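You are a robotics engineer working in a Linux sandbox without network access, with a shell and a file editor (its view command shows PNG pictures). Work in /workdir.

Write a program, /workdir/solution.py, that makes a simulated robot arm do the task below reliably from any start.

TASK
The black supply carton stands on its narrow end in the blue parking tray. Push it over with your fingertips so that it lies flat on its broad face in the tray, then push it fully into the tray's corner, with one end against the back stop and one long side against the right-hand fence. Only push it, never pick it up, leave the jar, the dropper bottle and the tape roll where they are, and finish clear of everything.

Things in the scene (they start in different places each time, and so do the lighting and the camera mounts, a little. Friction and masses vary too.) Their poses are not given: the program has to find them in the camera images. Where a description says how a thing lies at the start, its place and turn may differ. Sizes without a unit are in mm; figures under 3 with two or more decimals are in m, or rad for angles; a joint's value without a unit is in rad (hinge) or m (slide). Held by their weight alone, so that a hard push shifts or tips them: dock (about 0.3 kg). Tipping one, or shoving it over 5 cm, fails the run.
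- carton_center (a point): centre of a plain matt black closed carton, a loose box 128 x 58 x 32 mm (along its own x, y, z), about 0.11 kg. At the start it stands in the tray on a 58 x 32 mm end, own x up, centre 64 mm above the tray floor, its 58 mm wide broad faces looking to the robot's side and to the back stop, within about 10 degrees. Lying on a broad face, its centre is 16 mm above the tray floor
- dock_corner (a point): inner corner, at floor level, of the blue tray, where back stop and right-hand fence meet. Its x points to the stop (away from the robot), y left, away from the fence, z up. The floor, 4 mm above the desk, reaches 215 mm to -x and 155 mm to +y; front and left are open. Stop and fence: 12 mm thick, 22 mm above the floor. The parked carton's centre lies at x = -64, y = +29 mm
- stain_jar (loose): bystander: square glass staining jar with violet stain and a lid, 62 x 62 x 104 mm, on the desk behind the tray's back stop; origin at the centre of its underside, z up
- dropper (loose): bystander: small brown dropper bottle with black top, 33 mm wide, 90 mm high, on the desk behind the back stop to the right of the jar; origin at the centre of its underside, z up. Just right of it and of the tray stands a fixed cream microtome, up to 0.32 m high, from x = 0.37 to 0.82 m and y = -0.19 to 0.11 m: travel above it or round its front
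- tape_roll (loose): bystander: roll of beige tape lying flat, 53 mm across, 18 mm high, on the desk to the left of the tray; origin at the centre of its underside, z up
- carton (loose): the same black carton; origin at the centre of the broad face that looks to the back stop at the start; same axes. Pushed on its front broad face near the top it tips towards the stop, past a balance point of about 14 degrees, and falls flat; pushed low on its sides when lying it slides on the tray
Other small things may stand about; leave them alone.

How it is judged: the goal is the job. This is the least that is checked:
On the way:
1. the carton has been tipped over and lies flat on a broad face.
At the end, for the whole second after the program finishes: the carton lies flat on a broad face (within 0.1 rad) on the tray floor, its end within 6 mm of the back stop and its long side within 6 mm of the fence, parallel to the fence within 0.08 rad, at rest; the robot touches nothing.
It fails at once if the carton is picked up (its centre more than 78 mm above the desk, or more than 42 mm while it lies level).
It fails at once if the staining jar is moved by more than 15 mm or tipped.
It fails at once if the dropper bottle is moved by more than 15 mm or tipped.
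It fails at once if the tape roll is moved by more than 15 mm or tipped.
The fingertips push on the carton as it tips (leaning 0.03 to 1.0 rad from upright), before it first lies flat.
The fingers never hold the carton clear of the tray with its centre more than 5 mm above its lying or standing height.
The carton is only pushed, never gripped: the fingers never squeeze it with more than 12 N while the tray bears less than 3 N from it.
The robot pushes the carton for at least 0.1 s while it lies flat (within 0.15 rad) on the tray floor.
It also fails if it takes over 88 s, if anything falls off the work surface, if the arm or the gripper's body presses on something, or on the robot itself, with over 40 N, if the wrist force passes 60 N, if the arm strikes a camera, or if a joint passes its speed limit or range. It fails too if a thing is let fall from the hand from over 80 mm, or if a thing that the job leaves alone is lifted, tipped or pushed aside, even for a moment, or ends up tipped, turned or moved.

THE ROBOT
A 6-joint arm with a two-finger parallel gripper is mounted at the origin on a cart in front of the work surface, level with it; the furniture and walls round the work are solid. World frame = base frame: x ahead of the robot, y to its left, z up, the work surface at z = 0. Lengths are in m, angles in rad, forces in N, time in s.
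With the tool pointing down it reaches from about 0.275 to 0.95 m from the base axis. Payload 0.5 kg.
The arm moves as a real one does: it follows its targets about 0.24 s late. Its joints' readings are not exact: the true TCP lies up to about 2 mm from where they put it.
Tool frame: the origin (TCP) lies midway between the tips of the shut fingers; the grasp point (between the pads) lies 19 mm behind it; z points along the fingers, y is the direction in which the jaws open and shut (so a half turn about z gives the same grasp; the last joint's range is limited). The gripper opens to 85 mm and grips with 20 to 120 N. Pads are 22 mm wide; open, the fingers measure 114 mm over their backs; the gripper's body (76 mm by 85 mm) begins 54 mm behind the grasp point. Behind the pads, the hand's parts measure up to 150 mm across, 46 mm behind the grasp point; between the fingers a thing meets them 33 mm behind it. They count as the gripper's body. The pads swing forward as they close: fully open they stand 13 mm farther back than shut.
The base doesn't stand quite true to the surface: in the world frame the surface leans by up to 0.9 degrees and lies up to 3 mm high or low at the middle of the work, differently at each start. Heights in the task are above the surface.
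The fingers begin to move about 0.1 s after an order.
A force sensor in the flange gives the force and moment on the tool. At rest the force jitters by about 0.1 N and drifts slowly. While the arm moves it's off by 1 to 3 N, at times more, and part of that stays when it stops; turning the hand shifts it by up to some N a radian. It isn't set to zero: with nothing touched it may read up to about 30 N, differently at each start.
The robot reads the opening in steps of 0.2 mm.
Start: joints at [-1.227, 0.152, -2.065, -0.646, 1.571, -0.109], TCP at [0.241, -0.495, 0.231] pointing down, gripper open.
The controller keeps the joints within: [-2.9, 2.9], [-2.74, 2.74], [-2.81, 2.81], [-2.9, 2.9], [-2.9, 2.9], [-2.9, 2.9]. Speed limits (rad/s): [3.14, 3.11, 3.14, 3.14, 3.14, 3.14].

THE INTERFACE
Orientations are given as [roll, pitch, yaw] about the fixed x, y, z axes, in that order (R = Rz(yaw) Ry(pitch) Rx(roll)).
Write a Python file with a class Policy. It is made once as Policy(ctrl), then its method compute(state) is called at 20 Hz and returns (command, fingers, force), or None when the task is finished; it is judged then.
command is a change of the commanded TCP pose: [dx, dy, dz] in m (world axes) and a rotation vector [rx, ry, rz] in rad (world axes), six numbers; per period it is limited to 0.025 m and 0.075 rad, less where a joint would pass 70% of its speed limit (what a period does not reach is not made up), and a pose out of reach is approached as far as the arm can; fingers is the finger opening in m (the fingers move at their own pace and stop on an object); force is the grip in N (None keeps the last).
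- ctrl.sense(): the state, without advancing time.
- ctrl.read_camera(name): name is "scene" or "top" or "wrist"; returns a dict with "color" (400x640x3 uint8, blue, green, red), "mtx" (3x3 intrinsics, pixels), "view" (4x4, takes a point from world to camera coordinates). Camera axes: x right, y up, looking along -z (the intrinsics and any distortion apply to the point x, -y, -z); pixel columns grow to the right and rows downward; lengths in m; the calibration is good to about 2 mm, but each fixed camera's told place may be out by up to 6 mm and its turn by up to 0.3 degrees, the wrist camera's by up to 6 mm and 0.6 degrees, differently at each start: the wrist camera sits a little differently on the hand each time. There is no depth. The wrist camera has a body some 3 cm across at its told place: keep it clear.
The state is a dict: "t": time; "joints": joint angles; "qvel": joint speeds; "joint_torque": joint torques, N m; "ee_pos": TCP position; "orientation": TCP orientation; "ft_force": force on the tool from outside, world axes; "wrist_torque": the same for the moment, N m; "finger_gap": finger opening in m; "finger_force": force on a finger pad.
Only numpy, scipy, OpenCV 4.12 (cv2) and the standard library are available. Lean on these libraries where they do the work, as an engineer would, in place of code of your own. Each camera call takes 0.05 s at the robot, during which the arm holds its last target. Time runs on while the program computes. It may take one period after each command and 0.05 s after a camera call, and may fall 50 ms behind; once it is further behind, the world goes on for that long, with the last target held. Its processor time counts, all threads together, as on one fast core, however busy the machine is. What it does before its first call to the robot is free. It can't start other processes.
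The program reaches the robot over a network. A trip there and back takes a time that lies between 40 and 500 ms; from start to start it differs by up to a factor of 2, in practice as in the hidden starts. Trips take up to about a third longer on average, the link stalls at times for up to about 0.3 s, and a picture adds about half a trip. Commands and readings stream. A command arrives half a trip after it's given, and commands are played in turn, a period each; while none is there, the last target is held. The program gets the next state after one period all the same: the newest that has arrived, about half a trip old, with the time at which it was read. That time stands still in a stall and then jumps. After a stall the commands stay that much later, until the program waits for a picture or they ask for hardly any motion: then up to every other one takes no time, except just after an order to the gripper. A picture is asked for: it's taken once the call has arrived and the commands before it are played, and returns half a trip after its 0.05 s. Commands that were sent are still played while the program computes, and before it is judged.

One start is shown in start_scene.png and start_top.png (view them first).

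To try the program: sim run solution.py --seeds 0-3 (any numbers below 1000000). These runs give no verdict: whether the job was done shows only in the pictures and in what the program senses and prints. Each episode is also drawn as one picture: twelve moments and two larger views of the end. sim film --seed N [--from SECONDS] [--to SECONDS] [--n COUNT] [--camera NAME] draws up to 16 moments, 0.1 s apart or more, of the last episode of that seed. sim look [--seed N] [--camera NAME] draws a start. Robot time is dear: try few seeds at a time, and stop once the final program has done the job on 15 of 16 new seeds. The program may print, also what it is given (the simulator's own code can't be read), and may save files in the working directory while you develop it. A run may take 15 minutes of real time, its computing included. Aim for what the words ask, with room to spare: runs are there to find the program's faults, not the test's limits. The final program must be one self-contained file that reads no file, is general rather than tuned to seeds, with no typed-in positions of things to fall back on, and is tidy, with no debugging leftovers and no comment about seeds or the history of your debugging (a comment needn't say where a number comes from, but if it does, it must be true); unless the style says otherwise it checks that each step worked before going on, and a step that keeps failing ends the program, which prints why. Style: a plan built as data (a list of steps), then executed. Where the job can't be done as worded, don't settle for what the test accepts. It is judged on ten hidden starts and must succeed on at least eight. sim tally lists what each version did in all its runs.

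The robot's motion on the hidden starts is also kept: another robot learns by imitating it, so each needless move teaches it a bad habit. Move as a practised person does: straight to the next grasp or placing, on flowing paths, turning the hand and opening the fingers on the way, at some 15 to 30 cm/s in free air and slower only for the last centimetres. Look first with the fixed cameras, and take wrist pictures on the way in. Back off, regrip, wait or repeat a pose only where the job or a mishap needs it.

View /workdir/start_scene.png

View /workdir/start_top.png

```bash
cd /workdir; ls -la; sim --help; sim run --help; sim look --help; sim film --help; python3 -V; nproc
```

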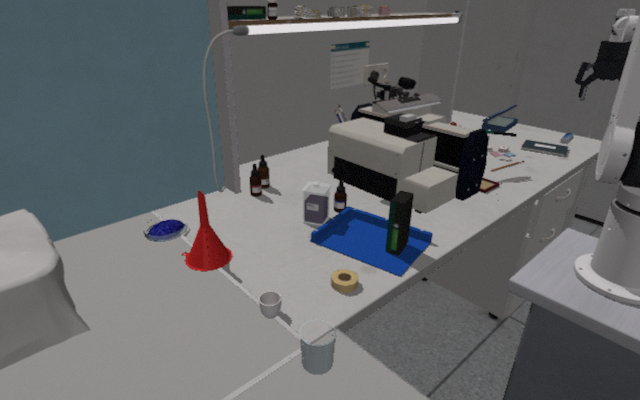

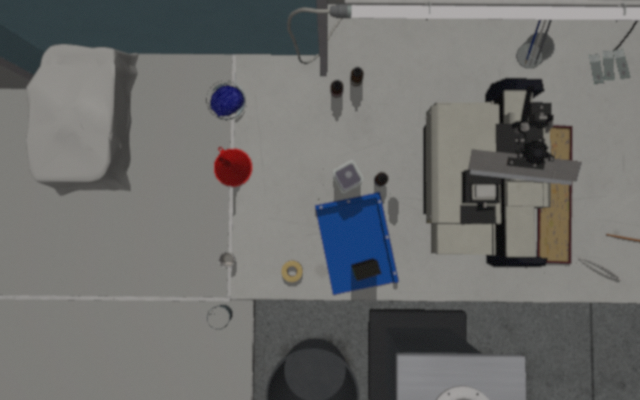

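```text
total 640
drwxr-xr-x  3 agent agent   4096 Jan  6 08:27 .
drwxr-xr-x 23 root  root    4096 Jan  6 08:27 ..
drwxr-xr-x  2 agent agent   4096 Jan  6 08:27 pics
-rw-r--r--  1 agent agent 363780 Jan  1  1970 start_scene.png
-rw-r--r--  1 agent agent 277045 Jan  1  1970 start_top.png
usage: sim [-h] {run,look,film,tally} ...

positional arguments:
  {run,look,film,tally}

options:
  -h, --help            show this help message and exit
usage: sim run [-h] [--seeds SEEDS] [--film] program

positional arguments:
  program

options:
  -h, --help     show this help message and exit
  --seeds SEEDS
  --film
usage: sim look [-h] [--seed SEED] [--camera CAMERA]

options:
  -h, --help       show this help message and exit
  --seed SEED
  --camera CAMERA
usage: sim film [-h] [--seed SEED] [--from START] [--to STOP] [--n N]
                [--camera CAMERA]

options:
  -h, --help       show this help message and exit
  --seed SEED
  --from START
  --to STOP
  --n N
  --camera CAMERA
Python 3.13.15
4
```

```bash
cd /workdir; for s in 0 1; do for c in scene top wrist; do sim look --seed $s --camera $c; done; done; ls pics
mkdir -p dev data; cat > dev/cap.py <<'E'
import numpy as np, pickle, time
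class Policy:
    def __init__(s, ctrl):
        s.c=ctrl
        st=ctrl.sense(); print(st)
        d={'st':st}
        for n in ('scene','top','wrist'):
            d[n]=ctrl.read_camera(n); print(n,{k:v for k,v in d[n].items() if k!='color'}, ctrl.sense()['t'])
        pickle.dump(d,open('/workdir/data/cap_%d.pkl'%(time.time()*1000),'wb'))
    def compute(s,st): return None
E
sim run dev/cap.py --seeds 0-1; ls data
```

```text
picture: /workdir/pics/look_1.png
picture: /workdir/pics/look_2.png
picture: /workdir/pics/look_3.png
picture: /workdir/pics/look_4.png
picture: /workdir/pics/look_5.png
picture: /workdir/pics/look_6.png
look_1.png
look_2.png
look_3.png
look_4.png
look_5.png
look_6.png
seed 0: ran (1.81 s)
  peaks (forces smoothed over 0.04 s; joint_speed as a share of its limit): {'wrist_N': 0.09, 'joint_speed': 0.0}
  printed:
    {'t': 0.0, 'joints': array([-1.22719843,  0.15214509, -2.06586216, -0.64534787,  1.57080123,
           -0.10920379]), 'qvel': array([ 0.00208084, -0.00079056, -0.00406028, -0.00092572, -0.00265699,
            0.00022652]), 'joint_torque': array([-1.48827422e-02, -1.27132729e+01,  1.26545665e+01, -2.10188142e+00,
           -1.16358448e-02,  2.12177957e-02]), 'ee_pos': array([ 0.24045837, -0.49407437,  0.230635  ]), 'orientation': array([-3.14138474e+00,  1.85142319e-03, -1.11799445e+00]), 'ft_force': array([ 2.85174306,  4.8260724 , -8.04188946]), 'wrist_torque': array([ 0.15214708, -0.02087158,  0.04190718]), 'finger_force': 0.0, 'finger_gap': 0.085408}
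    scene {'mtx': array([[411.4656001 ,   0.        , 311.04600489],
           [  0.        , 411.4656001 , 198.18668261],
           [  0.        ,   0.        ,   1.        ]]), 'view': array([[-0.68876972, -0.72434652, -0.0303051 ,  0.60371598],
           [ 0.31314437, -0.33494453,  0.88868035, -0.1191422 ],
           [-0.65386304,  0.60260624,  0.45752468, -0.8153732 ],
           [ 0.        ,  0.        ,  0.        ,  1.        ]])} 0.1333
    top {'mtx': array([[542.04204054,   0.        , 326.31238015],
           [  0.        , 542.04204054, 195.04975888],
           [  0.        ,   0.        ,   1.        ]]), 'view': array([[ 0.0026746 , -0.99997438, -0.00663933,  0.35634314],
           [ 0.99647939,  0.00210879,  0.08381152, -0.56926634],
           [-0.08379538, -0.00684011,  0.99645951, -1.33817857],
           [ 0.        ,  0.        ,  0.        ,  1.        ]])} 0.2667
    wrist {'mtx': array([[441.91294278,   0.        , 321.24901412],
           [  0.        , 441.91294278, 196.73955506],
           [  0.        ,   0.        ,   1.        ]]), 'view': array([[-8.98389677e-01, -4.39199248e-01, -9.81946642e-05,
             1.20446386e-02],
           [ 4.17008331e-01, -8.52927560e-01, -3.14036032e-01,
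            -4.80244361e-01],
           [ 1.37840636e-01, -2.82167678e-01,  9.49411060e-01,
            -5.52120122e-01],
           [ 0.00000000e+00,  0.00000000e+00,  0.00000000e+00,
             1.00000000e+00]])} 0.4583
seed 1: ran (1.78 s)
  peaks (forces smoothed over 0.04 s; joint_speed as a share of its limit): {'wrist_N': 0.09, 'joint_speed': 0.0}
  printed:
    {'t': 0.0, 'joints': array([-1.227207  ,  0.15214837, -2.06586188, -0.64535051,  1.5707936 ,
           -0.10919908]), 'qvel': array([-0.00071989,  0.00071945, -0.00347323, -0.00011528,  0.00384238,
            0.00258916]), 'joint_torque': array([  0.2018743 , -12.84976307,  12.63914232,  -2.09002849,
             0.05896659,   0.04937931]), 'ee_pos': array([ 0.2404528 , -0.49407754,  0.23063376]), 'orientation': array([-3.14139229e+00,  1.85260944e-03, -1.11800773e+00]), 'ft_force': array([ 0.53772813, -5.06782584, -2.08630981]), 'wrist_torque': array([ 0.01321016,  0.00587162, -0.0030043 ]), 'finger_force': 0.0, 'finger_gap': 0.085408}
    scene {'mtx': array([[411.4656001 ,   0.        , 311.04600489],
           [  0.        , 411.4656001 , 198.18668261],
           [  0.        ,   0.        ,   1.        ]]), 'view': array([[-0.65728783, -0.75362972,  0.00386681,  0.64712909],
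           [ 0.35065315, -0.30127694,  0.88672125, -0.14798875],
           [-0.66709451,  0.58418699,  0.4622883 , -0.80206439],
           [ 0.        ,  0.        ,  0.        ,  1.        ]])} 0.125
    top {'mtx': array([[542.04204054,   0.        , 326.31238015],
           [  0.        , 542.04204054, 195.04975888],
           [  0.        ,   0.        ,   1.        ]]), 'view': array([[-0.01921179, -0.99979422,  0.00651308,  0.35037268],
           [ 0.99870566, -0.01888321,  0.04722735, -0.52850982],
           [-0.04709464,  0.00741198,  0.99886293, -1.35609766],
           [ 0.        ,  0.        ,  0.        ,  1.        ]])} 0.2917
    wrist {'mtx': array([[441.91294278,   0.        , 321.24901412],
           [  0.        , 441.91294278, 196.73955506],
           [  0.        ,   0.        ,   1.        ]]), 'view': array([[-8.98394361e-01, -4.39189668e-01, -9.01298238e-05,
             1.20394618e-02],
           [ 4.16997157e-01, -8.52933523e-01, -3.14034674e-01,
            -4.80245478e-01],
           [ 1.37843909e-01, -2.82164564e-01,  9.49411510e-01,
            -5.52121821e-01],
           [ 0.00000000e+00,  0.00000000e+00,  0.00000000e+00,
             1.00000000e+00]])} 0.45
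2 run
cap_1799224066248.pkl
cap_1799224066278.pkl
```

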